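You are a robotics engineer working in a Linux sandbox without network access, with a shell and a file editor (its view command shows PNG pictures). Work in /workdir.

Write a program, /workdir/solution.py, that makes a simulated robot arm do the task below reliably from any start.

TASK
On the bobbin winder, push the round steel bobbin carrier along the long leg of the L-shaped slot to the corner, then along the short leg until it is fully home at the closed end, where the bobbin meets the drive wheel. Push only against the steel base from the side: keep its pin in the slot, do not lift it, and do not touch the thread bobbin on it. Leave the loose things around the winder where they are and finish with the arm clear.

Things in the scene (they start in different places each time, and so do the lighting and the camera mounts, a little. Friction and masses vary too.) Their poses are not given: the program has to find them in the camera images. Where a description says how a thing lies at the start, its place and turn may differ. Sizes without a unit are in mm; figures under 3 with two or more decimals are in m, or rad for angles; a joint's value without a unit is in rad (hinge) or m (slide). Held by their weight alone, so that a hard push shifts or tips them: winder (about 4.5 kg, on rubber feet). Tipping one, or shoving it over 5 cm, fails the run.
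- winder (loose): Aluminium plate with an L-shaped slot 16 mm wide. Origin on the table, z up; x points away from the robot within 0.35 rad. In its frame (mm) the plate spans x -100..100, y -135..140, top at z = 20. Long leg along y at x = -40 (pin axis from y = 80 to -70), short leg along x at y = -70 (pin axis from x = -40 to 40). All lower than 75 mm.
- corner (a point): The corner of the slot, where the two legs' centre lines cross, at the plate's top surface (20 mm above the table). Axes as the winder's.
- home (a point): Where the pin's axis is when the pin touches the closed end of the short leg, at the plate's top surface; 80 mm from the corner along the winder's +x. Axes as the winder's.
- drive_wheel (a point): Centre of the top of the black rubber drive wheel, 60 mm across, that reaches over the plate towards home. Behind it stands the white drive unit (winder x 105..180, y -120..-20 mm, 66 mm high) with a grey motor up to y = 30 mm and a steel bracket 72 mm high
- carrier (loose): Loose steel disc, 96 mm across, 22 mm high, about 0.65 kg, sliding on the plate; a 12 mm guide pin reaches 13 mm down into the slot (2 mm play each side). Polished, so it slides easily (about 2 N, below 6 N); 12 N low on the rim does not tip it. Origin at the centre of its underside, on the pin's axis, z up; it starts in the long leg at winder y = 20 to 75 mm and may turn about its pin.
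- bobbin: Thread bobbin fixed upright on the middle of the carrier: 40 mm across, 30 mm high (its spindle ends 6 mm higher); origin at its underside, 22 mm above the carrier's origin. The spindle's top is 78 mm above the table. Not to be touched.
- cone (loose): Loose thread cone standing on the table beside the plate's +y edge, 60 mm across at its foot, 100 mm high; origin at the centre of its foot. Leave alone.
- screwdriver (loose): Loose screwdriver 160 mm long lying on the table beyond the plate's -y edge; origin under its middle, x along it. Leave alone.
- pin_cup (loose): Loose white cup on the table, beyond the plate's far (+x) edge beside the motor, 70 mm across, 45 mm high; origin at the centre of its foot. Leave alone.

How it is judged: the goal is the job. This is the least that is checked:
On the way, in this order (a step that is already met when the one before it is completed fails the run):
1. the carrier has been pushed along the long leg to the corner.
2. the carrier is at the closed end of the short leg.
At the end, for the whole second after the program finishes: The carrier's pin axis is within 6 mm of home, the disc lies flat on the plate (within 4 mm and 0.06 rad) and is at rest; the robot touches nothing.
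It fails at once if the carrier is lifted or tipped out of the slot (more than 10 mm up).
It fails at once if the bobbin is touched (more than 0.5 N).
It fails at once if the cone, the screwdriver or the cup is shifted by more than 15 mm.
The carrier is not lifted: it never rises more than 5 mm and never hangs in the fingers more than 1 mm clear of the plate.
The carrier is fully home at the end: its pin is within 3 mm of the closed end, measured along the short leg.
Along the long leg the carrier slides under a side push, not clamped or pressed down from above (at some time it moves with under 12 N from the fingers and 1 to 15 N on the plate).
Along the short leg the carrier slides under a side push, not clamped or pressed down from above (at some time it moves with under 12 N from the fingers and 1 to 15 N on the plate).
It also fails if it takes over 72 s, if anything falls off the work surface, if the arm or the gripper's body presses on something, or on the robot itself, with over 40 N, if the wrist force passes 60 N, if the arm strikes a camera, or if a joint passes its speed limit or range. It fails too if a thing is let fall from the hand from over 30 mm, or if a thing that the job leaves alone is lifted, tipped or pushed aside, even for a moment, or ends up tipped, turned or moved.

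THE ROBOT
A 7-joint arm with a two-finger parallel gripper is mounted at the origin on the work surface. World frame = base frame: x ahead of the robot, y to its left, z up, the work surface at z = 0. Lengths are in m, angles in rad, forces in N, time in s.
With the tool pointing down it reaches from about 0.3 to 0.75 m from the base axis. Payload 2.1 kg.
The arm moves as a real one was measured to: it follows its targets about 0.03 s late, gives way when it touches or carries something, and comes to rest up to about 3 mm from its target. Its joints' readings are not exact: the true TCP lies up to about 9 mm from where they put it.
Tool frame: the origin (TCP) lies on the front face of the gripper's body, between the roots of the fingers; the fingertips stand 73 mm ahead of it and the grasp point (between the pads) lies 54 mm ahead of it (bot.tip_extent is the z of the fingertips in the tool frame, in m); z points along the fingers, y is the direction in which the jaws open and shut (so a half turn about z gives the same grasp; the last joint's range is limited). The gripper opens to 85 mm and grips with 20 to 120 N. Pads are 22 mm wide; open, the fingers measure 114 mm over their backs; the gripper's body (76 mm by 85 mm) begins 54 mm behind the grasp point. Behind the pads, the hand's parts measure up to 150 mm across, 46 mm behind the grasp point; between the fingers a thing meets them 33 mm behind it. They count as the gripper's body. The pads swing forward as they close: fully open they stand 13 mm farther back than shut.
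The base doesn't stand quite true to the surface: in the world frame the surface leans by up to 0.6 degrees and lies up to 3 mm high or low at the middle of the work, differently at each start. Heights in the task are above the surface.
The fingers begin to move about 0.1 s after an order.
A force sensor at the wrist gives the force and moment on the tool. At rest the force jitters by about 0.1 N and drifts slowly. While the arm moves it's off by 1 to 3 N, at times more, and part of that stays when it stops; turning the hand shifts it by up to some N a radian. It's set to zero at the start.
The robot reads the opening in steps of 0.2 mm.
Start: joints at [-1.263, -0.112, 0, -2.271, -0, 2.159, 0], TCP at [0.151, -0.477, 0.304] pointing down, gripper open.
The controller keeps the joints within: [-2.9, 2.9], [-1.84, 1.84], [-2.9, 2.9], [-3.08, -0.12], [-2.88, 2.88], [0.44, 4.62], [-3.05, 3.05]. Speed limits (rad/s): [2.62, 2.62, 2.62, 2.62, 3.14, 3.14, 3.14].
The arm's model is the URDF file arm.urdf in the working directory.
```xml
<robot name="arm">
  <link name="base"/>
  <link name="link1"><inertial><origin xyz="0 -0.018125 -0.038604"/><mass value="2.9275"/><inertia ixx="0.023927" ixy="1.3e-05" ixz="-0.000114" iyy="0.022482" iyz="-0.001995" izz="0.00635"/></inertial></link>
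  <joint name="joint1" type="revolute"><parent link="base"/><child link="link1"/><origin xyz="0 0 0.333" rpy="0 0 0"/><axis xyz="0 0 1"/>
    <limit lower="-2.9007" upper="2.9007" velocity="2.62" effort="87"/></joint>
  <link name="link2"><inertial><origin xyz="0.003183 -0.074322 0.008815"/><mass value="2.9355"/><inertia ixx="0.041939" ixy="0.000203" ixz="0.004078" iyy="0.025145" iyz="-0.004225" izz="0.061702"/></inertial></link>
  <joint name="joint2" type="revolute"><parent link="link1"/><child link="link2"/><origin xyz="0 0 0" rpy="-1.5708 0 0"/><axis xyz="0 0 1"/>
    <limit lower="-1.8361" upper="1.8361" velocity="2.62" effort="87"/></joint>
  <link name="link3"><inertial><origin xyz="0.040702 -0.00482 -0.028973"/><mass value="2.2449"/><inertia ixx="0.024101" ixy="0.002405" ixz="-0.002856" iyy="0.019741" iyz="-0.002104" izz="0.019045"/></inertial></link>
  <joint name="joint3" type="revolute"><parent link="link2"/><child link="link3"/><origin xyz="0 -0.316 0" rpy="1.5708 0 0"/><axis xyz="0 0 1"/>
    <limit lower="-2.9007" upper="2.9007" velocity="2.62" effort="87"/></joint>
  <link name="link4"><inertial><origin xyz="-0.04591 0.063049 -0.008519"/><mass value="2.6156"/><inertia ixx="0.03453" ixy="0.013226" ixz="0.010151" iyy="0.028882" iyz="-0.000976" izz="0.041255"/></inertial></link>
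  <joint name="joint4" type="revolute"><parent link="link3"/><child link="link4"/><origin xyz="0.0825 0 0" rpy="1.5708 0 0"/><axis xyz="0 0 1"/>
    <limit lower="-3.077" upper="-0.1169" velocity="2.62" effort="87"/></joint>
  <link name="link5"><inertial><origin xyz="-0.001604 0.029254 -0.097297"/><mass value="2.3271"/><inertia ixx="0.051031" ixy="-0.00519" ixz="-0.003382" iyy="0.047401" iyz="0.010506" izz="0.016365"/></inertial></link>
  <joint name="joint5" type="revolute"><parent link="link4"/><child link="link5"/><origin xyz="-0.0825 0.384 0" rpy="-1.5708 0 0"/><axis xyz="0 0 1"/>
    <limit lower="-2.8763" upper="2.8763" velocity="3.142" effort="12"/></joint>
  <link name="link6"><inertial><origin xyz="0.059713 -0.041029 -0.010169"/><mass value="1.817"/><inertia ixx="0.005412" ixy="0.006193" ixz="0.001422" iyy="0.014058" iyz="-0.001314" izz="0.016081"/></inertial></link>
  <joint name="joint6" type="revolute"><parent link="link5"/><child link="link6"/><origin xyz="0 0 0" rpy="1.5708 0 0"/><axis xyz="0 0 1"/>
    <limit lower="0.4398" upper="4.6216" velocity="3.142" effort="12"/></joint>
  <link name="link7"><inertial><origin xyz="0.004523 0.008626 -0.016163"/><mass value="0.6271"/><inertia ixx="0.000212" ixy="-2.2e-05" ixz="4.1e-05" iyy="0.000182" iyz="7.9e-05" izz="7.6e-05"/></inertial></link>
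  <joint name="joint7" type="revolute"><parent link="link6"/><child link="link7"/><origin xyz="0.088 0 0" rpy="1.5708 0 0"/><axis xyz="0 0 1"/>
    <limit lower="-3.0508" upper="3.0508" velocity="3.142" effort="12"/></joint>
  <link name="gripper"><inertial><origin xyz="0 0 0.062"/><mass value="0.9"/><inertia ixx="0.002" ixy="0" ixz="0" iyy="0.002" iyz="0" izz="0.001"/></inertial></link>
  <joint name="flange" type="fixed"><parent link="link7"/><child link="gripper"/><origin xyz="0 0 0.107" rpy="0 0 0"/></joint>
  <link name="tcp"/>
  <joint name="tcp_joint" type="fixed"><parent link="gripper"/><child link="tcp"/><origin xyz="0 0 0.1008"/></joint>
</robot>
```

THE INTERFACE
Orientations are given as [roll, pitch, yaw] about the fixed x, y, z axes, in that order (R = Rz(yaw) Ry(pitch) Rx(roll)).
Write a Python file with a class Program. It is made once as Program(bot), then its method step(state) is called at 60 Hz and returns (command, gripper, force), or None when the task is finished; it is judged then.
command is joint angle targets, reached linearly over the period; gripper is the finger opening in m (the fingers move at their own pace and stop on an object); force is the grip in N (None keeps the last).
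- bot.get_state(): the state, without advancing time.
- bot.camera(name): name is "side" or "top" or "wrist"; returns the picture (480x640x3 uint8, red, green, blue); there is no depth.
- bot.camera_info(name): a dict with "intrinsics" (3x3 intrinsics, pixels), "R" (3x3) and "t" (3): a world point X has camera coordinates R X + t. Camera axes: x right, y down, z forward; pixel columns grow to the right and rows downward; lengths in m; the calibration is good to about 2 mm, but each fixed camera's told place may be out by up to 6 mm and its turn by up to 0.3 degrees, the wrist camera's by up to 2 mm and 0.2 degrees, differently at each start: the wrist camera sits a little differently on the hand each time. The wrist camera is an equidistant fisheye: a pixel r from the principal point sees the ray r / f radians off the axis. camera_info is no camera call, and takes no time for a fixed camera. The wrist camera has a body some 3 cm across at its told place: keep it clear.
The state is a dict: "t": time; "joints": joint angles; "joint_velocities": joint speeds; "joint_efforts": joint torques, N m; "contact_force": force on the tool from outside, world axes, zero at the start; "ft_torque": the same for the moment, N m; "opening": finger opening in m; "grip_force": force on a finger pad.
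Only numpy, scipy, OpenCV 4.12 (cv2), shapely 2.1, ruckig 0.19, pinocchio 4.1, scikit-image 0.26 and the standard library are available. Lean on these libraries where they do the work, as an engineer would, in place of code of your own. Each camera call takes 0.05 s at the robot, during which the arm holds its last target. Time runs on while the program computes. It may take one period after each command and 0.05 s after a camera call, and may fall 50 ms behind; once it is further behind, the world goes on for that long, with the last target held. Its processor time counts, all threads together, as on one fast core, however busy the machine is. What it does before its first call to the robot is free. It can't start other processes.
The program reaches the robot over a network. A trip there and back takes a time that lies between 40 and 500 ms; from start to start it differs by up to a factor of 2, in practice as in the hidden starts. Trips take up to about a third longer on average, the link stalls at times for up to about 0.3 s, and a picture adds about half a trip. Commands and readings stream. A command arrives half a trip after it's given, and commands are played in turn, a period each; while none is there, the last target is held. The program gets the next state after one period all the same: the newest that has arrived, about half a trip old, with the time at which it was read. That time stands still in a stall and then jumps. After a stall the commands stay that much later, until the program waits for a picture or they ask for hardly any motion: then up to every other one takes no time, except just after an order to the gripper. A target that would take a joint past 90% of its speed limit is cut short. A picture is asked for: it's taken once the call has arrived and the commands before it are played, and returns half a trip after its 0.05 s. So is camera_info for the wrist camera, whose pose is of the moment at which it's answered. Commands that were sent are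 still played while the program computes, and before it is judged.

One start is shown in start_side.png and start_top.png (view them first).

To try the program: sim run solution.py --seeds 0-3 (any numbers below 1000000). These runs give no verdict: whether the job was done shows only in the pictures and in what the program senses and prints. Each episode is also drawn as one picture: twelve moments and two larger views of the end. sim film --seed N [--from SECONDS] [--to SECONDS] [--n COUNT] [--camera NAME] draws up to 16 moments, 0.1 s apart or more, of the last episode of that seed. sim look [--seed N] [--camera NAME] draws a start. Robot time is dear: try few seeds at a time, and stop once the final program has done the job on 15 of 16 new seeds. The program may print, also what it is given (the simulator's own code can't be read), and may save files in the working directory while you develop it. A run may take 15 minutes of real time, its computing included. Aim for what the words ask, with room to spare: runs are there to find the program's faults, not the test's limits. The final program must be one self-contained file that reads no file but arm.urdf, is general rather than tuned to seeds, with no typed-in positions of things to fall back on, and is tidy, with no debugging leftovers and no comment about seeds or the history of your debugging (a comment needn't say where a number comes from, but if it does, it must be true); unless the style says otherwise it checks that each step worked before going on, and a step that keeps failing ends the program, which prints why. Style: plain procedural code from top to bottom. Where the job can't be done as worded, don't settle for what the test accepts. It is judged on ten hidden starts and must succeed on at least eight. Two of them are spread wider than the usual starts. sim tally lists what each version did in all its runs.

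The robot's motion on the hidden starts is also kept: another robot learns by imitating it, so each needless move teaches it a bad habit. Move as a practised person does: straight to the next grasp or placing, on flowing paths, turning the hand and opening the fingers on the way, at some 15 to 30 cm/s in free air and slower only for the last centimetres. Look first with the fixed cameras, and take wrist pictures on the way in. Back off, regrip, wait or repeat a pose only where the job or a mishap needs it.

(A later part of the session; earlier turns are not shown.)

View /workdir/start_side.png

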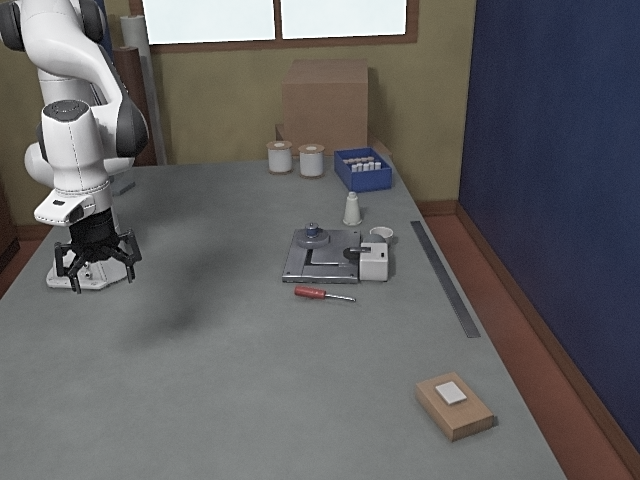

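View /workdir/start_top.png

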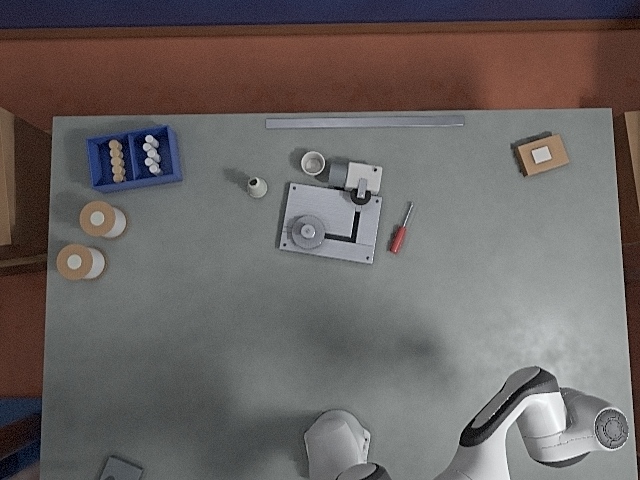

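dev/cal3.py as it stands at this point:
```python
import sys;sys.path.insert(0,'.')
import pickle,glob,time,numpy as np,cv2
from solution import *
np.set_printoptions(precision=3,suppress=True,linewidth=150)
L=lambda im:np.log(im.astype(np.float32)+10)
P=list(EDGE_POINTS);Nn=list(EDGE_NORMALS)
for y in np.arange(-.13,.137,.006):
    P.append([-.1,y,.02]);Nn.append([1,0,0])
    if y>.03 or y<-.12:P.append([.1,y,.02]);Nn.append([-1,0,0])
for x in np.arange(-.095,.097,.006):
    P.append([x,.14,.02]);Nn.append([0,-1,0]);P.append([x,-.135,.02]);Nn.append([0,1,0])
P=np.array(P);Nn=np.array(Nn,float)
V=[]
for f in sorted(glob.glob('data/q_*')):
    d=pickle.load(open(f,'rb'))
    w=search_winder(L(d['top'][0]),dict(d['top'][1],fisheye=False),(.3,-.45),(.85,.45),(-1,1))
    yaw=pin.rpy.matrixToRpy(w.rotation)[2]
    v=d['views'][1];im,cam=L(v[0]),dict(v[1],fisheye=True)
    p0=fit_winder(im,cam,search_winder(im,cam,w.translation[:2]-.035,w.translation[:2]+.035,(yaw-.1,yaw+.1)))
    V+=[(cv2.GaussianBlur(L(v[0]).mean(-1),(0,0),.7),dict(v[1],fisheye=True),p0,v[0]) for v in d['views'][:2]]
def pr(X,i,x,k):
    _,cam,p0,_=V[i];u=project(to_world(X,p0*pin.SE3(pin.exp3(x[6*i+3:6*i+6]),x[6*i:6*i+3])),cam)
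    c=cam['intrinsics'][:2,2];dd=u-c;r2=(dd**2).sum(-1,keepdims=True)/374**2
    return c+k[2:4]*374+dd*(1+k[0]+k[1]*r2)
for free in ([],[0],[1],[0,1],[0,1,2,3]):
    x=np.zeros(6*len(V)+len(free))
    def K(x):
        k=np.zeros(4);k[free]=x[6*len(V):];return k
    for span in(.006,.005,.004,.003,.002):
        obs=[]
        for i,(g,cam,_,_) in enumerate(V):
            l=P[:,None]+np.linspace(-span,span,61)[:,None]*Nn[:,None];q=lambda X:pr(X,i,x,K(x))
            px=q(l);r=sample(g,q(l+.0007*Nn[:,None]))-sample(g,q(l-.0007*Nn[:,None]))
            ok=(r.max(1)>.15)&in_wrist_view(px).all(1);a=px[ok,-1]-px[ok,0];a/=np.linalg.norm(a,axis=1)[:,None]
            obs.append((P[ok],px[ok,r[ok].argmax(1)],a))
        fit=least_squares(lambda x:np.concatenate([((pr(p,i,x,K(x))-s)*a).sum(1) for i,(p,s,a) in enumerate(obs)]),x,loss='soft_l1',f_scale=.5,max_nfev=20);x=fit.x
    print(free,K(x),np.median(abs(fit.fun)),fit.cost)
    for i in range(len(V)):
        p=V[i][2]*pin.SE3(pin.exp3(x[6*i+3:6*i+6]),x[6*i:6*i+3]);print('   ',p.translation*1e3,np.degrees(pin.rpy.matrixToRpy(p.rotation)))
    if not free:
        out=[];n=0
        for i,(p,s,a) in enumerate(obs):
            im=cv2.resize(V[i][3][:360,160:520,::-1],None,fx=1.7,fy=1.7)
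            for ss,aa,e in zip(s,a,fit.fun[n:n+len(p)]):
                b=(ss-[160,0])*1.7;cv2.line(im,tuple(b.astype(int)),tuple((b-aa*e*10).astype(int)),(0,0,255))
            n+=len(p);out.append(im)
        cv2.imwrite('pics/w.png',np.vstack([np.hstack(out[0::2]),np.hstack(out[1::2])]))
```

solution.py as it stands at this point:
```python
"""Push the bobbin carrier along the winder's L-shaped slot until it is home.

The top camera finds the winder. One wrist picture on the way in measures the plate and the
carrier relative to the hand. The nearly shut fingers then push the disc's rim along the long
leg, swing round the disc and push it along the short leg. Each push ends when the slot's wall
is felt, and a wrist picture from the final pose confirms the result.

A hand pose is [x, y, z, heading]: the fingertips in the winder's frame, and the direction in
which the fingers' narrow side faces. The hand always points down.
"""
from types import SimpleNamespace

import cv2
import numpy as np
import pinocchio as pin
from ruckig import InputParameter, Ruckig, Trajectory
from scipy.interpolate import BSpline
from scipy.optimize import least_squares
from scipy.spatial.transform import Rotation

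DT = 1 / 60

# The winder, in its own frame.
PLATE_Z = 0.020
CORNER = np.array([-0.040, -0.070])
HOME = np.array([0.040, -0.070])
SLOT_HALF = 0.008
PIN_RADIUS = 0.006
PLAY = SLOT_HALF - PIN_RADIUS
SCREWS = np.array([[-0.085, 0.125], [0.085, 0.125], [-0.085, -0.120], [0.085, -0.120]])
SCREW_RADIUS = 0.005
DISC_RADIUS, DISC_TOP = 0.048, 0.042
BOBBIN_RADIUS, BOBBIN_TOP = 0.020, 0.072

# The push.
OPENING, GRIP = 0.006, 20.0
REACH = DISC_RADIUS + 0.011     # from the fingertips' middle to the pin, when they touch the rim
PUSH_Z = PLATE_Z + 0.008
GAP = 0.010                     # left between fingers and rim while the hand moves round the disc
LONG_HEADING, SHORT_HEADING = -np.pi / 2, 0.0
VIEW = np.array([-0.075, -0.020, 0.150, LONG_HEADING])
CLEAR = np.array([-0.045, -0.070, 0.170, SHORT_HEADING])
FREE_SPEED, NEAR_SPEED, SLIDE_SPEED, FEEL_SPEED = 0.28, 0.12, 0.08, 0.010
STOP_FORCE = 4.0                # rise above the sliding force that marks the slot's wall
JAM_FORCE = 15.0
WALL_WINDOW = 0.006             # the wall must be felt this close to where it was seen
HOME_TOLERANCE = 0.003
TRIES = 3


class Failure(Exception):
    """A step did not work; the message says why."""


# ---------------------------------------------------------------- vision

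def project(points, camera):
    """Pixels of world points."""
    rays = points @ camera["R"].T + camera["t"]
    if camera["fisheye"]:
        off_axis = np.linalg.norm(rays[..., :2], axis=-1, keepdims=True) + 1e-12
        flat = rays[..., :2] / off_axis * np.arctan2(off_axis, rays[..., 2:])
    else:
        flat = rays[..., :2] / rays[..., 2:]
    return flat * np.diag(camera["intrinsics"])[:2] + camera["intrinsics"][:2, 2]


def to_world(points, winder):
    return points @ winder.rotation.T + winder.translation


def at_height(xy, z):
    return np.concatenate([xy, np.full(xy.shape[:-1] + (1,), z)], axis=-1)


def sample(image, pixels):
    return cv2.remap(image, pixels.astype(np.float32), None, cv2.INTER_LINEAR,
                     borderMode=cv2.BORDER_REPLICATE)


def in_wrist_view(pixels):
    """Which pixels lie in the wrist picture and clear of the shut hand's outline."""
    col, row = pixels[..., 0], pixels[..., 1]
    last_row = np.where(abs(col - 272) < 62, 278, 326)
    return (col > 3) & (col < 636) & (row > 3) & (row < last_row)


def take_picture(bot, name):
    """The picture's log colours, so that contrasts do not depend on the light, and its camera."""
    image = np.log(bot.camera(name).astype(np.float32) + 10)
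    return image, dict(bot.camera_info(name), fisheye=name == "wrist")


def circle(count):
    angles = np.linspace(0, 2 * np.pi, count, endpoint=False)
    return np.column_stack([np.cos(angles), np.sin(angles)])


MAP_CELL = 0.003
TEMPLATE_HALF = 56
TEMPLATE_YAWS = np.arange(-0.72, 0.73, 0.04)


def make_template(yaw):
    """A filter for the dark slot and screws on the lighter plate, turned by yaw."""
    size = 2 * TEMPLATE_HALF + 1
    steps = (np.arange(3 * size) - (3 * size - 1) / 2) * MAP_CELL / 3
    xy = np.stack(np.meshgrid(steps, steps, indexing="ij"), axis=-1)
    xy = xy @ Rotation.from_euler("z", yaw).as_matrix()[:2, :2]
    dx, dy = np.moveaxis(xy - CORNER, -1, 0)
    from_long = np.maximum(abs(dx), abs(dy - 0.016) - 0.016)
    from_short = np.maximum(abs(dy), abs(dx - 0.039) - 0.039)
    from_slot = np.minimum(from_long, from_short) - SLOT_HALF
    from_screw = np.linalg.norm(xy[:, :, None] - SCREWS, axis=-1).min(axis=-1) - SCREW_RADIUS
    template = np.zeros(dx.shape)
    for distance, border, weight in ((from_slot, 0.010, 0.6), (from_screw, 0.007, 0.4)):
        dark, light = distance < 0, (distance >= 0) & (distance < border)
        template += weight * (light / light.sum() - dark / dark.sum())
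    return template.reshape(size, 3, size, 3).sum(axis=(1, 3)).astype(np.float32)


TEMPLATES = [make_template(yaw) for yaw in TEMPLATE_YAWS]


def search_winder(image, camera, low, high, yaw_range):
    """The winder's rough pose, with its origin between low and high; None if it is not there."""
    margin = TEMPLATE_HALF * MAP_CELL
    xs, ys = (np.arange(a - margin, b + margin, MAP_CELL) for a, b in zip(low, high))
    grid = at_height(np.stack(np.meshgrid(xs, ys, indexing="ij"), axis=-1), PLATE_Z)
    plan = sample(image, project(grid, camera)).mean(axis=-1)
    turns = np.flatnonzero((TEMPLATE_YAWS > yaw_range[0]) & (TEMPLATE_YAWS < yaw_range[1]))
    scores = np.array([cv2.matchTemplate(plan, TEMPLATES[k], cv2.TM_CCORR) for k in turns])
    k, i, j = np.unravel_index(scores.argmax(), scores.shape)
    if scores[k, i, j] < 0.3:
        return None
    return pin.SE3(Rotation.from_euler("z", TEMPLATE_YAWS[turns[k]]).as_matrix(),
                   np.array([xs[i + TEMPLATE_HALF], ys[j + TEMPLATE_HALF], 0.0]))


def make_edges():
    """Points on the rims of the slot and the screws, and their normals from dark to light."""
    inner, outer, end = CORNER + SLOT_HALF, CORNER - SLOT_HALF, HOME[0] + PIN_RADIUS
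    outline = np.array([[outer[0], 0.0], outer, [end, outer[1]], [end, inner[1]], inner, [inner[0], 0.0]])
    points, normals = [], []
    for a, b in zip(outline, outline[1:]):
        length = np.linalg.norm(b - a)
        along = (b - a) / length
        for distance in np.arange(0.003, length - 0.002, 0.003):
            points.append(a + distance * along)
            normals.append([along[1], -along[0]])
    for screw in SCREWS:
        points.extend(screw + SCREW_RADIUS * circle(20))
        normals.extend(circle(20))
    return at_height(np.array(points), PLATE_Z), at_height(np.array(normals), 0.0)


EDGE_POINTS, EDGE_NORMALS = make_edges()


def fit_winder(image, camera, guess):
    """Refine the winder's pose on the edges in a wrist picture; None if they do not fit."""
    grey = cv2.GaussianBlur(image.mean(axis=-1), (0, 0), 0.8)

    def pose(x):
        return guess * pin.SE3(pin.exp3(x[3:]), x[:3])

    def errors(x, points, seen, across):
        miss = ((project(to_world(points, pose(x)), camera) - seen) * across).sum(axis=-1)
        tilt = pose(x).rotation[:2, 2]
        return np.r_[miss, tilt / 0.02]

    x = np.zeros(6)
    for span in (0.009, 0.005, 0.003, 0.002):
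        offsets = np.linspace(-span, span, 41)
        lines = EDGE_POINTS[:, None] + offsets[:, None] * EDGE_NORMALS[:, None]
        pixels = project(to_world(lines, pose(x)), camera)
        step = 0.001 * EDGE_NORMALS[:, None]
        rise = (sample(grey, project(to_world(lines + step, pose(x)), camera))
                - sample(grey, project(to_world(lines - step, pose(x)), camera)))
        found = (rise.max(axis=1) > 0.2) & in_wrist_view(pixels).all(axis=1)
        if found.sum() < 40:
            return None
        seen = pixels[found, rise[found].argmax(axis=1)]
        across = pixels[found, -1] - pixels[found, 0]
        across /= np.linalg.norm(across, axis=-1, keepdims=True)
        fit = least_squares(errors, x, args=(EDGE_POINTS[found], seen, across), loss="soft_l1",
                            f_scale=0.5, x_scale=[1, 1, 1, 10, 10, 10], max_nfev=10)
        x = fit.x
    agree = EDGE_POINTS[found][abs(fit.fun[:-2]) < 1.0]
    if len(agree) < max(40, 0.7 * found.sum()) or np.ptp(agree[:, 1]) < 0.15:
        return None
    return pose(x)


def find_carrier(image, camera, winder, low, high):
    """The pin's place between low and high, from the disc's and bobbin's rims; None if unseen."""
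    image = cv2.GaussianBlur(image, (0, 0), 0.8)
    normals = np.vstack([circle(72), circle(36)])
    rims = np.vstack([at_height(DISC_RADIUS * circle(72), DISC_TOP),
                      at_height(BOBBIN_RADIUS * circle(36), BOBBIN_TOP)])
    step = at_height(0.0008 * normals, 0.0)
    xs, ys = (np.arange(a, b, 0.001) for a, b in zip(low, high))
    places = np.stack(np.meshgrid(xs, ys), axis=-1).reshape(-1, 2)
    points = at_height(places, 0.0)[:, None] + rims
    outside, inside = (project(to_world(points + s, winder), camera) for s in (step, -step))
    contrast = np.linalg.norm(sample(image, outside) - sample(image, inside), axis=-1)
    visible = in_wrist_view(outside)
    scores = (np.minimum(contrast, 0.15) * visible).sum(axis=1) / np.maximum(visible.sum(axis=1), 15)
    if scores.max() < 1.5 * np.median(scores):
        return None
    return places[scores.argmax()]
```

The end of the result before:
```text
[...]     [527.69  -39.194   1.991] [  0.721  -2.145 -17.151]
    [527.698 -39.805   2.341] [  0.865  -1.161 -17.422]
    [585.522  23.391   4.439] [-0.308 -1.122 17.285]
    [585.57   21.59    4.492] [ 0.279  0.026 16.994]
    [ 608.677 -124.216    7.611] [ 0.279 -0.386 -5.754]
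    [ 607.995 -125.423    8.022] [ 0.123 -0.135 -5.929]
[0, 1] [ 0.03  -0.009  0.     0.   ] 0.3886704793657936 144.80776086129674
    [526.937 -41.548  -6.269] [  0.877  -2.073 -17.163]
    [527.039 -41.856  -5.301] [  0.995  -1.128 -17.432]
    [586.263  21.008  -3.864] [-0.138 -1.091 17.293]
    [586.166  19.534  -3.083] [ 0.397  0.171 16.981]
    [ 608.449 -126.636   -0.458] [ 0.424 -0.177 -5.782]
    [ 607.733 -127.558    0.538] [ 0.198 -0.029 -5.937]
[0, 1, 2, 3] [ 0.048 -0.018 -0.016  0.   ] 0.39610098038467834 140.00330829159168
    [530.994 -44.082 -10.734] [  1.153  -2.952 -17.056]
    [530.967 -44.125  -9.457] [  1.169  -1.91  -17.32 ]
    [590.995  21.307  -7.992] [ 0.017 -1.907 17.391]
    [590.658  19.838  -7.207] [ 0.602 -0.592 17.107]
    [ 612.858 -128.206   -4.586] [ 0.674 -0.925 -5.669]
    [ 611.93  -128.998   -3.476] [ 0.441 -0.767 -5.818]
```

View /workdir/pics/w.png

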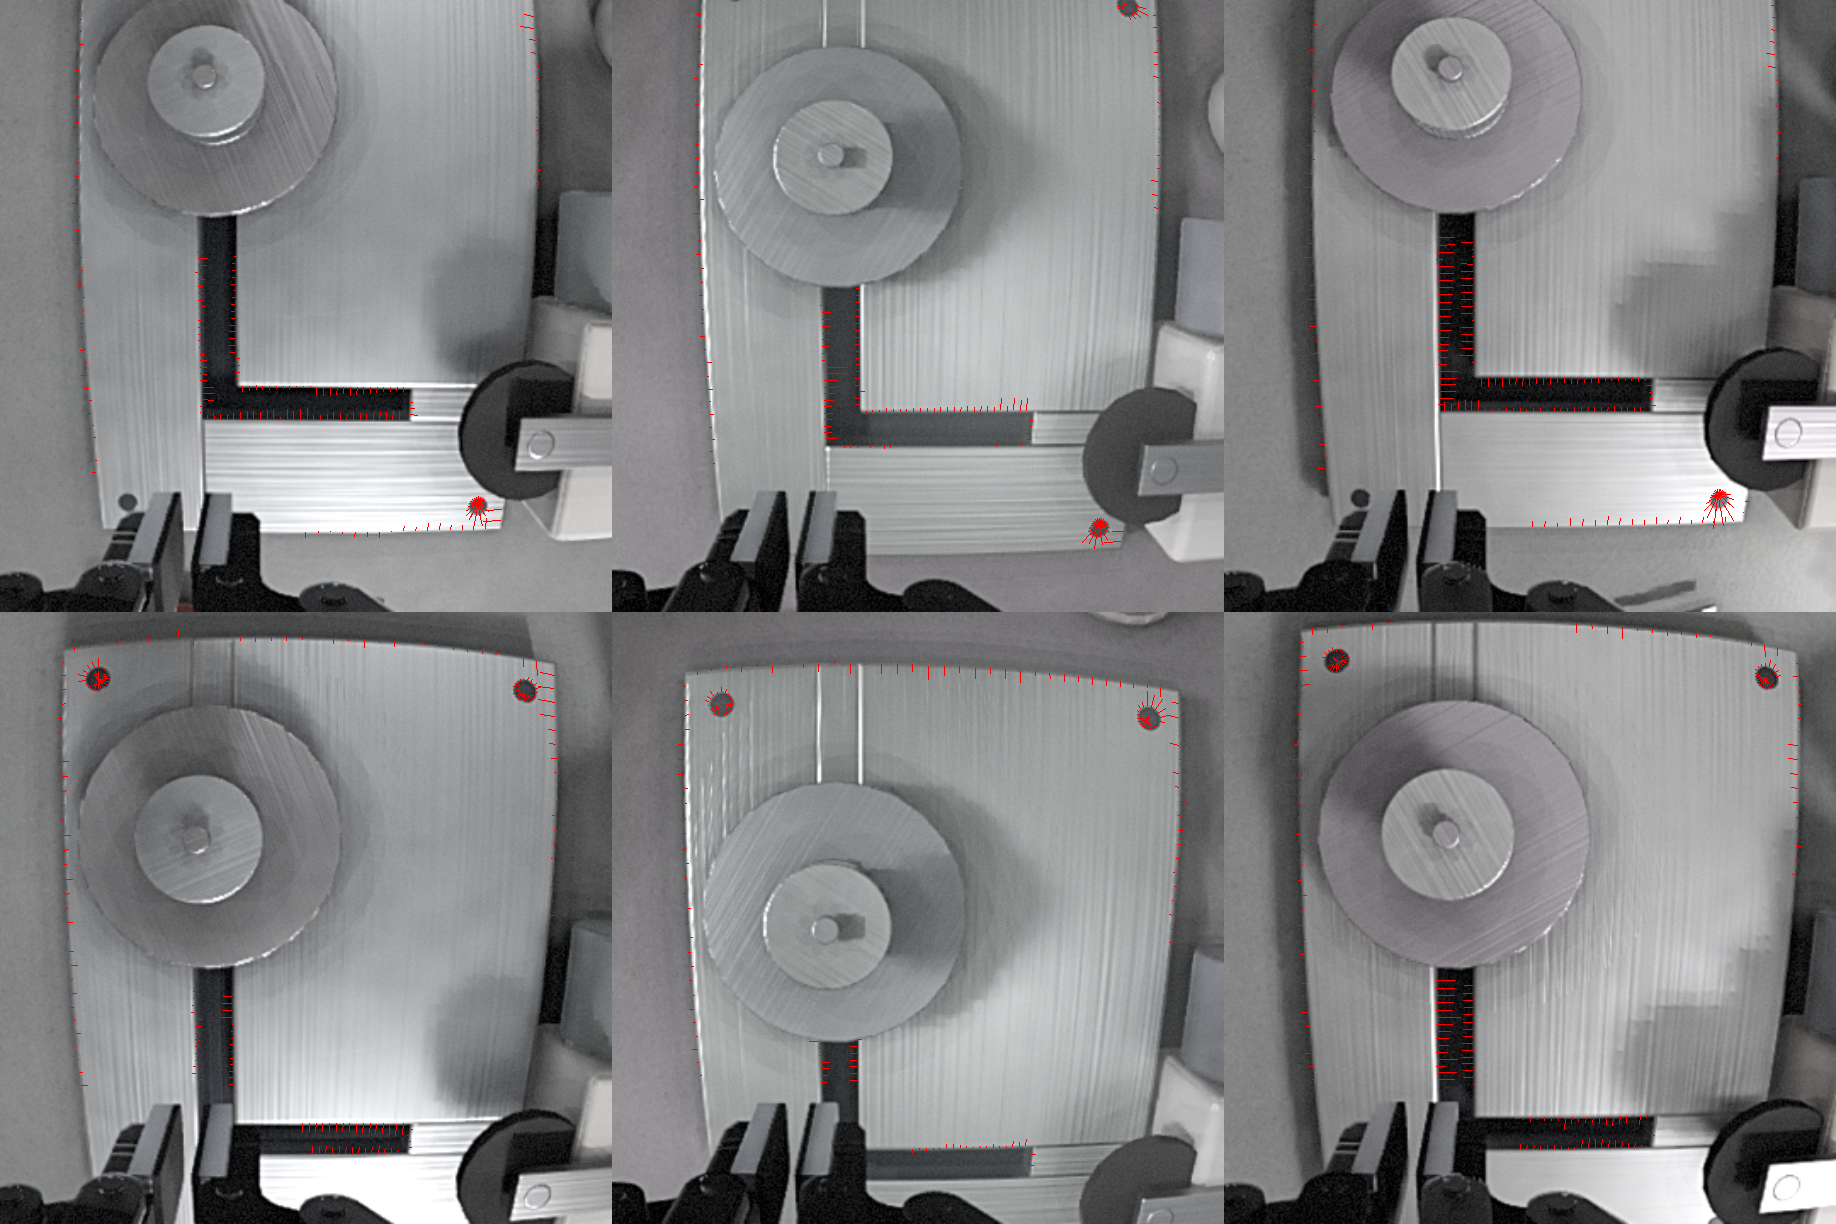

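```bash
cd /workdir; python3 - <<'E'
s=open('dev/cal3.py').read()
s=s.replace("cv2.GaussianBlur(L(v[0]).mean(-1),(0,0),.7)","cv2.GaussianBlur(v[0].astype(np.float32).mean(-1)/100,(0,0),.7)")
s=s.replace("    _,cam,p0,_=V[i];","    X=X.copy();x_,y_=X[...,0].copy(),X[...,1].copy()\n    X[...,0]+=k[4]*((abs(x_-.046)<.007)&(abs(y_+.07)<.0065))+k[5]*((abs(x_-.085)<.012)&(abs(y_+.12)<.012));X[...,1]+=k[6]*((abs(x_-.085)<.012)&(abs(y_+.12)<.012))+k[7]*((abs(abs(x_)-.085)<.012)&(abs(y_-.125)<.012))\n    _,cam,p0,_=V[i];")
s=s.replace("k=np.zeros(4)","k=np.zeros(8)").replace("([],[0],[1],[0,1],[0,1,2,3])","([],[0,1],[4,5,6,7])").replace("print(free,K(x),","print(free,K(x)*1e3,")
open('dev/cal3.py','w').write(s)
E
python3 dev/cal3.py
```

View /workdir/pics/w.png

```text
[] [0. 0. 0. 0. 0. 0. 0. 0.] 0.31708549837608624 111.00054499912278
    [527.717 -39.243   1.853] [  0.603  -1.776 -17.144]
    [527.693 -39.91    2.532] [  0.657  -1.064 -17.402]
    [585.562  23.218   4.405] [-0.538 -1.174 17.328]
    [585.484  21.569   4.137] [ 0.291 -0.041 16.979]
    [ 608.744 -124.154    7.389] [ 0.074 -0.331 -5.74 ]
    [ 608.114 -125.434    8.037] [-0.035  0.074 -5.881]
[0, 1] [17.608 -6.794  0.     0.     0.     0.     0.     0.   ] 0.31280863183626767 108.95415174119148
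    [527.291 -40.622  -2.929] [  0.748  -1.756 -17.163]
    [527.35  -41.06   -1.792] [  0.713  -1.061 -17.399]
    [585.988  21.894  -0.268] [-0.397 -1.104 17.317]
    [585.798  20.432  -0.231] [ 0.359 -0.068 16.972]
    [ 608.616 -125.538    2.759] [ 0.208 -0.353 -5.735]
    [ 607.982 -126.626    3.757] [ 0.051  0.084 -5.877]
[4, 5, 6, 7] [ 0.     0.     0.     0.     0.611  1.024 -2.471  0.822] 0.26033500566636364 68.71769323220434
    [527.631 -39.346   1.447] [  0.976  -1.158 -17.282]
    [527.548 -40.136   2.132] [  1.012  -1.107 -17.453]
    [585.527  23.172   3.94 ] [ 0.153 -0.239 17.21 ]
    [585.507  21.297   3.689] [ 0.684 -0.217 16.958]
    [ 608.685 -124.226    7.138] [ 0.37  -0.088 -5.794]
    [ 608.045 -125.767    7.54 ] [ 0.284 -0.006 -5.89 ]
```

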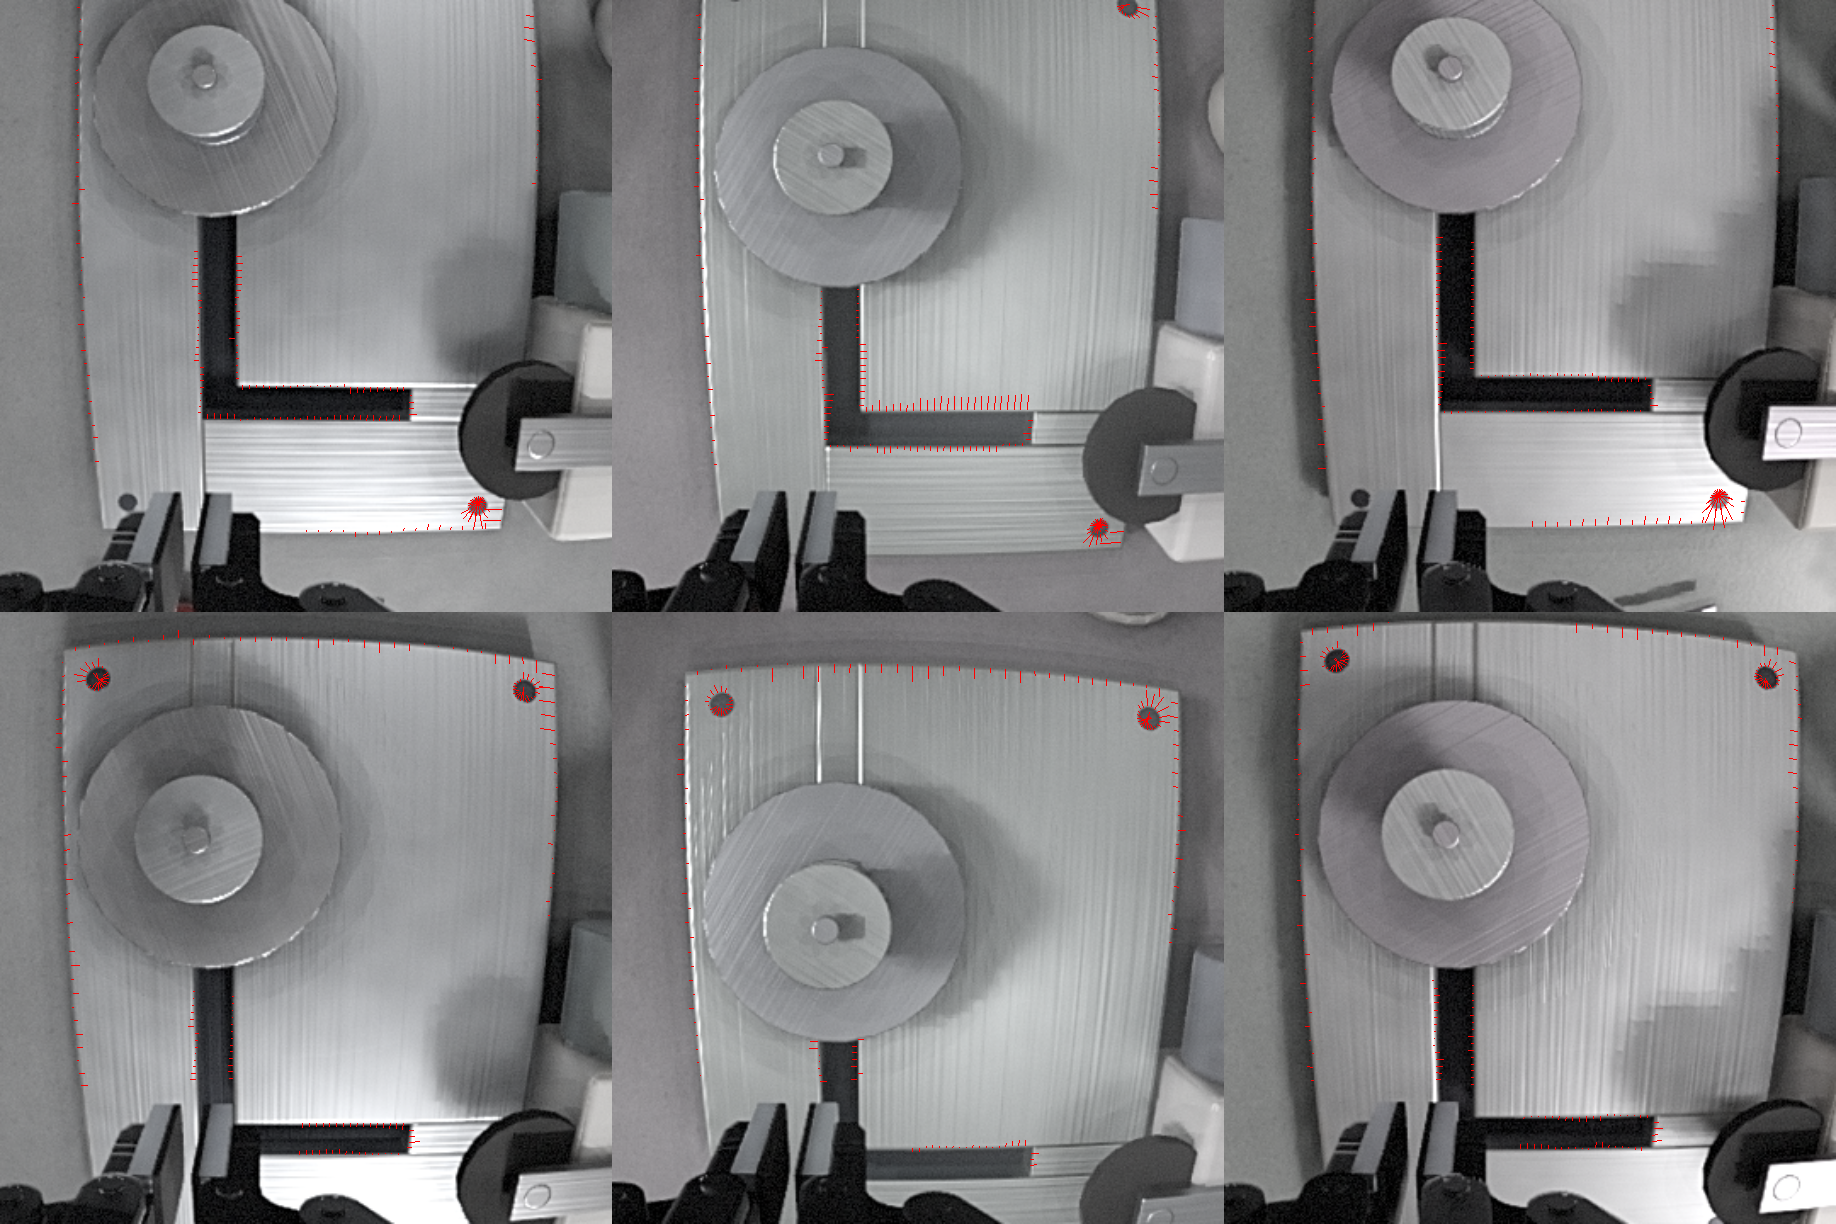

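```bash
cd /workdir; python3 - <<'E'
import re
s=open('dev/cal3.py').read()
a=s.index("    X=X.copy()");b=s.index("    _,cam,p0,_=V[i];")
s=s[:a]+"""    X=X.copy();x_,y_=X[...,0].copy(),X[...,1].copy()
    up=(abs(abs(x_)-.085)<.0085)&(abs(y_-.125)<.0085);dn=(abs(abs(x_)-.085)<.0085)&(abs(y_+.12)<.0085)
    X[...,0]+=k[4]*np.sign(x_)*(up|dn);X[...,1]+=k[5]*up+k[6]*dn;X[...,2]+=k[7]*(up|dn)
"""+s[b:]
s=s.replace("([],[0,1],[4,5,6,7])","([4,5,6],[4,5,6,7],[0,1,4,5,6])").replace("(.006,.005,.004,.003,.002)","(.0027,.0027,.0027,.002,.002)").replace("if not free:","if len(free)==3:")
open('dev/cal3.py','w').write(s)
E
python3 dev/cal3.py
```

```text
[4, 5, 6] [ 0.     0.     0.     0.     0.581  0.726 -2.336  0.   ] 0.2677237678666133 64.94889674232027
    [527.675 -39.283   1.603] [  0.795  -1.231 -17.205]
    [527.64  -40.008   2.295] [  0.494  -0.996 -17.431]
    [585.523  23.249   4.068] [-0.07  -0.304 17.263]
    [585.549  21.437   3.889] [ 0.172 -0.216 16.973]
    [ 608.737 -124.133    7.363] [ 0.241 -0.086 -5.755]
    [ 608.109 -125.583    7.723] [-0.17   0.024 -5.893]
[4, 5, 6, 7] [ 0.     0.     0.     0.     0.496  0.679 -2.218  0.265] 0.26044054626596286 63.759991322876076
    [527.678 -39.272   1.624] [  0.828  -1.215 -17.214]
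    [527.647 -40.009   2.292] [  0.505  -1.025 -17.421]
    [585.518  23.251   4.036] [-0.08  -0.257 17.262]
    [585.546  21.443   3.902] [ 0.165 -0.2   16.975]
    [ 608.737 -124.134    7.377] [ 0.206 -0.032 -5.767]
    [ 608.09  -125.611    7.696] [-0.154  0.025 -5.89 ]
[0, 1, 4, 5, 6] [ 15.075 -15.122   0.      0.      0.609   0.785  -2.42    0.   ] 0.2604958389435892 62.80261546582485
    [527.412 -40.269  -1.728] [  1.2    -1.294 -17.226]
    [527.498 -40.699  -0.742] [  0.679  -1.085 -17.411]
    [585.848  22.342   0.736] [ 0.355 -0.495 17.293]
    [585.763  20.744   0.71 ] [ 0.336 -0.367 16.969]
    [ 608.681 -125.139    4.137] [ 0.603 -0.182 -5.751]
    [ 608.095 -126.27     4.753] [ 0.039 -0.118 -5.876]
```

```bash
cd /workdir; python3 - <<'E'
s=open('solution.py').read()
s=s.replace("[-0.085, -0.120], [0.085, -0.120]","[-0.085, -0.122], [0.085, -0.122]")
s=s.replace('''    """The picture's log colours, so that contrasts do not depend on the light, and its camera."""
    image = np.log(bot.camera(name).astype(np.float32) + 10)
''','''    """A picture, lifted off black so that ratios of brightness are steady, and its camera."""
    image = bot.camera(name).astype(np.float32) + 10
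''')
s=s.replace("plan = sample(image, project(grid, camera)).mean(axis=-1)","plan = np.log(sample(image, project(grid, camera)).mean(axis=-1))")
a=s.index("        pixels = project(to_world(lines, pose(x)), camera)");b=s.index("        if found.sum() < 40")
s=s[:a]+'''        pixels, outside, inside = (project(to_world(lines + s * EDGE_NORMALS[:, None], pose(x)), camera)
                                   for s in (0.0, 0.001, -0.001))
        light, dark = sample(grey, outside), sample(grey, inside)
        found = ((light / dark).max(axis=1) > 1.2) & in_wrist_view(pixels).all(axis=1)
'''+s[b:]
s=s.replace("rise[found].argmax","(light - dark)[found].argmax")
s=s.replace("    image = cv2.GaussianBlur(image, (0, 0), 0.8)\n","    image = np.log(cv2.GaussianBlur(image, (0, 0), 0.8))\n")
a=s.index("    contrast = np.linalg.norm(sample(image, outside)")
s=s[:a]+'''    contrast = np.minimum(np.linalg.norm(sample(image, outside) - sample(image, inside), axis=-1), 0.15)
    visible = in_wrist_view(outside)
    excess = (contrast - contrast[visible].mean()) / contrast[visible].std()
    scores = (excess * visible).sum(axis=1) / np.sqrt(visible.sum(axis=1) + 10)
    if scores.max() < 3.5:
        return None
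    return places[scores.argmax()]


def look(bot, winder, leg, rough=False):
    """From a wrist picture: the winder's pose, and the pin's place along the given leg."""
    for _ in range(TRIES):
        image, camera = take_picture(bot, "wrist")
        guess = winder
        if rough:
            origin, yaw = winder.translation[:2], yaw_of(winder)
            guess = search_winder(image, camera, origin - 0.035, origin + 0.035, (yaw - 0.1, yaw + 0.1))
        fitted = None if guess is None else fit_winder(image, camera, guess)
        pin_at = None if fitted is None else find_carrier(image, camera, fitted, *leg)
        if pin_at is not None:
            return fitted, pin_at
    raise Failure("the wrist camera cannot make out the " + ("winder" if fitted is None else "carrier"))


# ---------------------------------------------------------------- motion

MODEL = pin.buildModelFromUrdf("arm.urdf")
DATA = MODEL.createData()
TCP = MODEL.getFrameId("tcp")


def yaw_of(frame):
    return np.arctan2(frame.rotation[1, 0], frame.rotation[0, 0])


def direction(heading):
    """A unit step of the hand's pose along a heading."""
    return np.array([np.cos(heading), np.sin(heading), 0.0, 0.0])


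def hand_pose(arm, joints):
    pin.framesForwardKinematics(MODEL, DATA, joints)
    tool = arm.winder.actInv(DATA.oMf[TCP])
    return np.r_[tool.act(np.array([0.0, 0.0, arm.tip])), yaw_of(tool)]


def command(arm, pose):
    """Send the hand to a pose for one period."""
    rotation = pin.rpy.rpyToMatrix(np.pi, 0.0, yaw_of(arm.winder) + pose[3])
    position = to_world(pose[:3], arm.winder) + [0.0, 0.0, arm.tip]
    joints = arm.joints.copy()
    for _ in range(3):
        jacobian = pin.computeFrameJacobian(MODEL, DATA, joints, TCP, pin.LOCAL_WORLD_ALIGNED)
        tool = pin.updateFramePlacement(MODEL, DATA, TCP)
        error = np.r_[position - tool.translation, pin.log3(rotation @ tool.rotation.T)]
        joints += np.linalg.lstsq(jacobian, error, rcond=None)[0]
    if (np.any(joints < MODEL.lowerPositionLimit + 0.02) or np.any(joints > MODEL.upperPositionLimit - 0.02)
            or np.any(abs(joints - arm.joints) > 0.9 * MODEL.velocityLimit * DT)):
        raise Failure("the winder stands where the arm cannot follow the slot")
    arm.joints = joints
    arm.state = yield joints, OPENING, GRIP
    arm.forces.append(arm.state["contact_force"])


def felt_force(arm):
    """The smoothed force on the hand, in the winder's axes."""
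    return np.mean(arm.forces, axis=0) @ arm.winder.rotation


def glide(arm, corners, speed, end_speed=0.0, guarded=True):
    """Move on through the corners, rounding them off. A guarded move ends early on a hard contact."""
    corners = np.vstack([hand_pose(arm, arm.joints), corners])
    degree = min(2, len(corners) - 1)
    knots = np.r_[[0.0] * degree, np.linspace(0, 1, len(corners) - degree + 1), [1.0] * degree]
    path = BSpline(knots, corners, degree)(np.linspace(0, 1, 1000))
    along = np.r_[0.0, np.cumsum(np.linalg.norm(np.diff(path[:, :3], axis=0), axis=1))]

    request, timing = InputParameter(1), Trajectory(1)
    request.current_position, request.target_position = [0.0], [along[-1]]
    request.current_velocity, request.target_velocity = [arm.speed], [end_speed]
    request.max_velocity, request.max_acceleration, request.max_jerk = [speed], [0.7], [5.0]
    Ruckig(1).calculate(request, timing)

    periods = max(1, round(timing.duration / DT))
    for time in np.linspace(0, timing.duration, periods + 1)[1:]:
        distance = timing.at_time(time)[0][0]
        yield from command(arm, np.array([np.interp(distance, along, column) for column in path.T]))
        if guarded and np.linalg.norm(felt_force(arm)) > JAM_FORCE:
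            arm.speed = 0.0
            raise Blocked("the hand met a hard contact on its way")
    arm.speed = end_speed


def beside(pin_at, heading, gap=0.0, z=PUSH_Z):
    """The hand's pose facing the disc along a heading, a gap short of its rim."""
    return np.r_[pin_at, z, heading] - (REACH + gap) * direction(heading)


def come_down(arm, pin_at, heading):
    """Arch down behind the disc, and curve in to meet its rim."""
    height = hand_pose(arm, arm.joints)[2]
    yield from glide(arm, [beside(pin_at, heading, GAP, height), beside(pin_at, heading, GAP, PUSH_Z + 0.016)],
                     FREE_SPEED, MEET_SPEED)
    yield from glide(arm, [beside(pin_at, heading, GAP), beside(pin_at, heading)], MEET_SPEED, MEET_SPEED)


def swing_round(arm, pin_at):
    """Leave the rim, go a quarter turn round the disc while facing it, and meet the rim again."""
    arc = [beside(pin_at, heading, GAP + 0.002) for heading in np.linspace(LONG_HEADING, SHORT_HEADING, 6)]
    turn_in = (arc[-2] + arc[-1]) / 2
    yield from glide(arm, arc[:-1] + [turn_in], SWING_SPEED, MEET_SPEED)
    yield from glide(arm, [arc[-1], beside(pin_at, SHORT_HEADING)], MEET_SPEED, MEET_SPEED)


def push_to_wall(arm, pin_goal, heading):
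    """Slide the carrier until the slot's wall is felt where the pin should meet it."""
    goal, ahead = beside(pin_goal, heading), direction(heading)
    if (goal - hand_pose(arm, arm.joints)) @ ahead > 2 * WALL_WINDOW:
        yield from glide(arm, [goal - WALL_WINDOW * ahead], SLIDE_SPEED, FEEL_SPEED)
    arm.speed = 0.0
    pose = hand_pose(arm, arm.joints)
    sliding = np.inf
    for _ in range(round(FEEL_TIME / DT)):
        reached = hand_pose(arm, arm.state["joints"])
        past = (reached - goal) @ ahead
        resistance = -felt_force(arm) @ ahead[:3]
        sliding = min(sliding, resistance)
        if resistance > sliding + STOP_FORCE:
            if past < -WALL_WINDOW:
                raise Blocked(f"the carrier stuck {-1000 * past:.0f} mm before the wall")
            return past
        if past > WALL_WINDOW:
            break
        if (pose - reached) @ ahead < MAX_LEAD:
            pose = pose + FEEL_SPEED * DT * ahead
        yield from command(arm, pose)
    raise Blocked("the slot's wall was not felt")


def withdraw(arm, pose):
    """Leave the rim backwards and rise to a pose above the plate."""
    here = hand_pose(arm, arm.joints)
    back = here - GAP * direction(here[3])
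    above = np.r_[back[:2], BOBBIN_TOP + 0.030, here[3]]
    yield from glide(arm, [back, back + [0.0, 0.0, 2 * GAP, 0.0], above, pose], RISE_SPEED, guarded=False)


# ---------------------------------------------------------------- the job

def job(bot):
    state = bot.get_state()
    arm = SimpleNamespace(joints=np.array(state["joints"]), state=state, speed=0.0, tip=bot.tip_extent,
                          forces=deque([state["contact_force"]], maxlen=3), winder=None)

    for _ in range(TRIES):
        arm.winder = search_winder(*take_picture(bot, "top"), *WORKSPACE, (-np.pi, np.pi))
        if arm.winder is not None:
            break
    else:
        raise Failure("the top camera cannot find the winder")

    yield from glide(arm, [VIEW], FREE_SPEED)
    arm.winder, pin_at = look(bot, arm.winder, LONG_LEG, rough=True)

    for _ in range(TRIES):
        try:
            yield from come_down(arm, pin_at, LONG_HEADING)
            past = yield from push_to_wall(arm, AT_CORNER, LONG_HEADING)
            break
        except Blocked as reason:
            print(f"long leg: {reason}")
            yield from withdraw(arm, VIEW)
            arm.winder, pin_at = look(bot, arm.winder, LONG_LEG)
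    else:
        raise Failure("the carrier does not reach the corner")
    print(f"corner felt {1000 * past:+.1f} mm from where it was seen")

    approach = swing_round(arm, AT_CORNER)
    for _ in range(TRIES):
        try:
            yield from approach
            past = yield from push_to_wall(arm, HOME, SHORT_HEADING)
            print(f"closed end felt {1000 * past:+.1f} mm from where it was seen")
        except Blocked as reason:
            print(f"short leg: {reason}")
        yield from withdraw(arm, CLEAR)
        arm.winder, pin_at = look(bot, arm.winder, SHORT_LEG)
        short = HOME[0] - pin_at[0]
        print(f"pin seen {1000 * short:+.1f} mm short of home")
        if short < HOME_TOLERANCE:
            print("done: the carrier is home and the arm is clear")
            return
        approach = come_down(arm, pin_at, SHORT_HEADING)
    raise Failure("the carrier does not go fully home")


class Program:
    def __init__(self, bot):
        self.steps = job(bot)
        self.started = False

    def step(self, state):
        try:
            order = self.steps.send(state if self.started else None)
            self.started = True
            return order
        except StopIteration:
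            return None
        except Failure as reason:
            print(f"giving up: {reason}")
            return None
'''
s=s.replace("from types import","from collections import deque\nfrom types import")
s=s.replace('''    """A step did not work; the message says why."""
''','''    """A step did not work; the message says why."""


class Blocked(Failure):
    """A move near the carrier did not feel right; it may be tried again after a new look."""
''')
s=s.replace("FREE_SPEED, NEAR_SPEED, SLIDE_SPEED, FEEL_SPEED = 0.28, 0.12, 0.08, 0.010","FREE_SPEED, RISE_SPEED, SWING_SPEED = 0.28, 0.20, 0.12\nSLIDE_SPEED, MEET_SPEED, FEEL_SPEED = 0.09, 0.05, 0.012")
s=s.replace("HOME_TOLERANCE = 0.003","MAX_LEAD = 0.005                # of the target over the hand: bounds the force when the link stalls\nFEEL_TIME = 4.0\nHOME_TOLERANCE = 0.0025")
s=s.replace("SCREWS = np","AT_CORNER = CORNER - [0.0, PLAY]                    # the pin against the long leg's end wall\nLONG_LEG = (CORNER - [0.003, 0.004], CORNER + [0.0035, 0.160])      # where to look for the pin\nSHORT_LEG = (CORNER - [0.004, 0.003], HOME + [0.006, 0.0035])\nSCREWS = np")
s=s.replace("DT = 1 / 60\n","DT = 1 / 60\nWORKSPACE = ((0.30, -0.45), (0.85, 0.45))\n")
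open('solution.py','w').write(s)
E
cat > dev/mk.py <<'E'
# builds dev/logged.py = solution + recording
import sys
s=open('/workdir/solution.py').read()
s+='''
import pickle,time as _t
_P=Program;_tp=take_picture;_cmd=command;_look=look
LOG=dict(pics=[],steps=[],looks=[])
def take_picture(bot,name):
    r=_tp(bot,name);LOG['pics'].append((name,)+r);return r
def look(*a,**k):
    r=_look(*a,**k);LOG['looks'].append((r[0].homogeneous,r[1]));print('look',(r[0].translation*1e3).round(1),np.degrees(pin.rpy.matrixToRpy(r[0].rotation)).round(2),r[1]);return r
def command(arm,pose):
    LOG['arm']=arm
    yield from _cmd(arm,pose)
    LOG['steps'].append(np.r_[arm.state['t'],pose,hand_pose(arm,arm.state['joints']),arm.state['contact_force']@arm.winder.rotation,arm.joints])
_job=job
def job(bot):
    try:
        yield from _job(bot)
        EXTRA
    finally:
        LOG.pop('arm',None);pickle.dump(LOG,open('/workdir/data/r_%d.pkl'%_t.time_ns(),'wb'))
'''.replace('EXTRA',open(sys.argv[1]).read() if len(sys.argv)>1 else '')
open('/workdir/dev/logged.py','w').write(s)
E
cat > dev/touch.txt <<'E'
arm=LOG['arm'];LOG['n']=len(LOG['steps'])
        w0=arm.winder;arm.winder=pin.SE3(LOG['looks'][0][0])
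        yield from glide(arm,[[-.06,.0,.1,0],[-.06,.03,.028,0]],.2)
        p=hand_pose(arm,arm.joints)
        for _ in range(20): yield from command(arm,p)
        f0=felt_force(arm)[2]
        while felt_force(arm)[2]-f0<2.5 and p[2]>.01:
            p=p-[0,0,.006*DT,0];yield from command(arm,p)
        print('touch z',hand_pose(arm,arm.state['joints'])[2]*1e3)
        yield from glide(arm,[p+[0,0,.02,0]],.2,guarded=False)
E
python3 dev/mk.py dev/touch.txt; sim run dev/logged.py --seeds 0-2
```

```text
seed 0: ran (20.26 s, 0.21 s of it while the program computed)
  peaks (forces smoothed over 0.04 s; joint_speed as a share of its limit): {'wrist_N': 6.77, 'joint_speed': 0.79}
  printed:
    look [ 469.  -137.2    6.5] [  0.27  -0.64 -20.05] [-0.039  0.07 ]
    corner felt +1.2 mm from where it was seen
    closed end felt -2.3 mm from where it was seen
    look [ 470.  -136.1    6. ] [  2.6   -3.45 -19.95] [ 0.032 -0.067]
    pin seen +8.0 mm short of home
    closed end felt -2.1 mm from where it was seen
    look [ 470.4 -136.4    7.7] [  2.46  -4.66 -19.91] [ 0.029 -0.069]
    pin seen +11.0 mm short of home
    closed end felt -2.1 mm from where it was seen
    look [ 470.3 -136.2    5.7] [  2.7   -3.38 -19.81] [ 0.029 -0.069]
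    pin seen +11.0 mm short of home
    giving up: the carrier does not go fully home
seed 1: ran (20.01 s, 0.15 s of it while the program computed)
  peaks (forces smoothed over 0.04 s; joint_speed as a share of its limit): {'wrist_N': 13.4, 'joint_speed': 0.58}
  printed:
    look [584.7  23.    3.8] [-0.03 -0.51 17.12] [-0.04   0.043]
    corner felt +0.8 mm from where it was seen
    closed end felt +0.6 mm from where it was seen
    look [5.849e+02 2.440e+01 1.000e-01] [ 3.05 -1.53 17.52] [ 0.034 -0.069]
    pin seen +6.0 mm short of home
    closed end felt -0.4 mm from where it was seen
    look [584.9  24.6  -1.1] [ 3.22 -1.16 17.62] [ 0.033 -0.07 ]
    pin seen +7.0 mm short of home
    short leg: the carrier stuck 13 mm before the wall
    look [585.1  24.5  -1.6] [ 3.16 -0.74 17.61] [ 0.033 -0.07 ]
    pin seen +7.0 mm short of home
    giving up: the carrier does not go fully home
seed 2: ran (17.2 s, 0.2 s of it while the program computed)
  peaks (forces smoothed over 0.04 s; joint_speed as a share of its limit): {'wrist_N': 5.47, 'joint_speed': 0.82}
  printed:
    look [527.  -39.8   2.9] [  0.51  -0.66 -17.29] [-0.04   0.059]
    corner felt +0.1 mm from where it was seen
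    closed end felt -2.4 mm from where it was seen
    look [526.2 -35.6  -1.5] [  3.03  -2.62 -17.02] [ 0.03  -0.068]
    pin seen +10.0 mm short of home
    closed end felt -0.2 mm from where it was seen
    look [525.4 -35.4  -2.9] [  2.83  -2.28 -16.91] [ 0.029 -0.069]
    pin seen +11.0 mm short of home
    giving up: the winder stands where the arm cannot follow the slot
seed 0 drawn, picture: /workdir/pics/film_14_0.png
seed 1 drawn, picture: /workdir/pics/film_14_1.png
seed 2 drawn, picture: /workdir/pics/film_14_2.png
3 run
```

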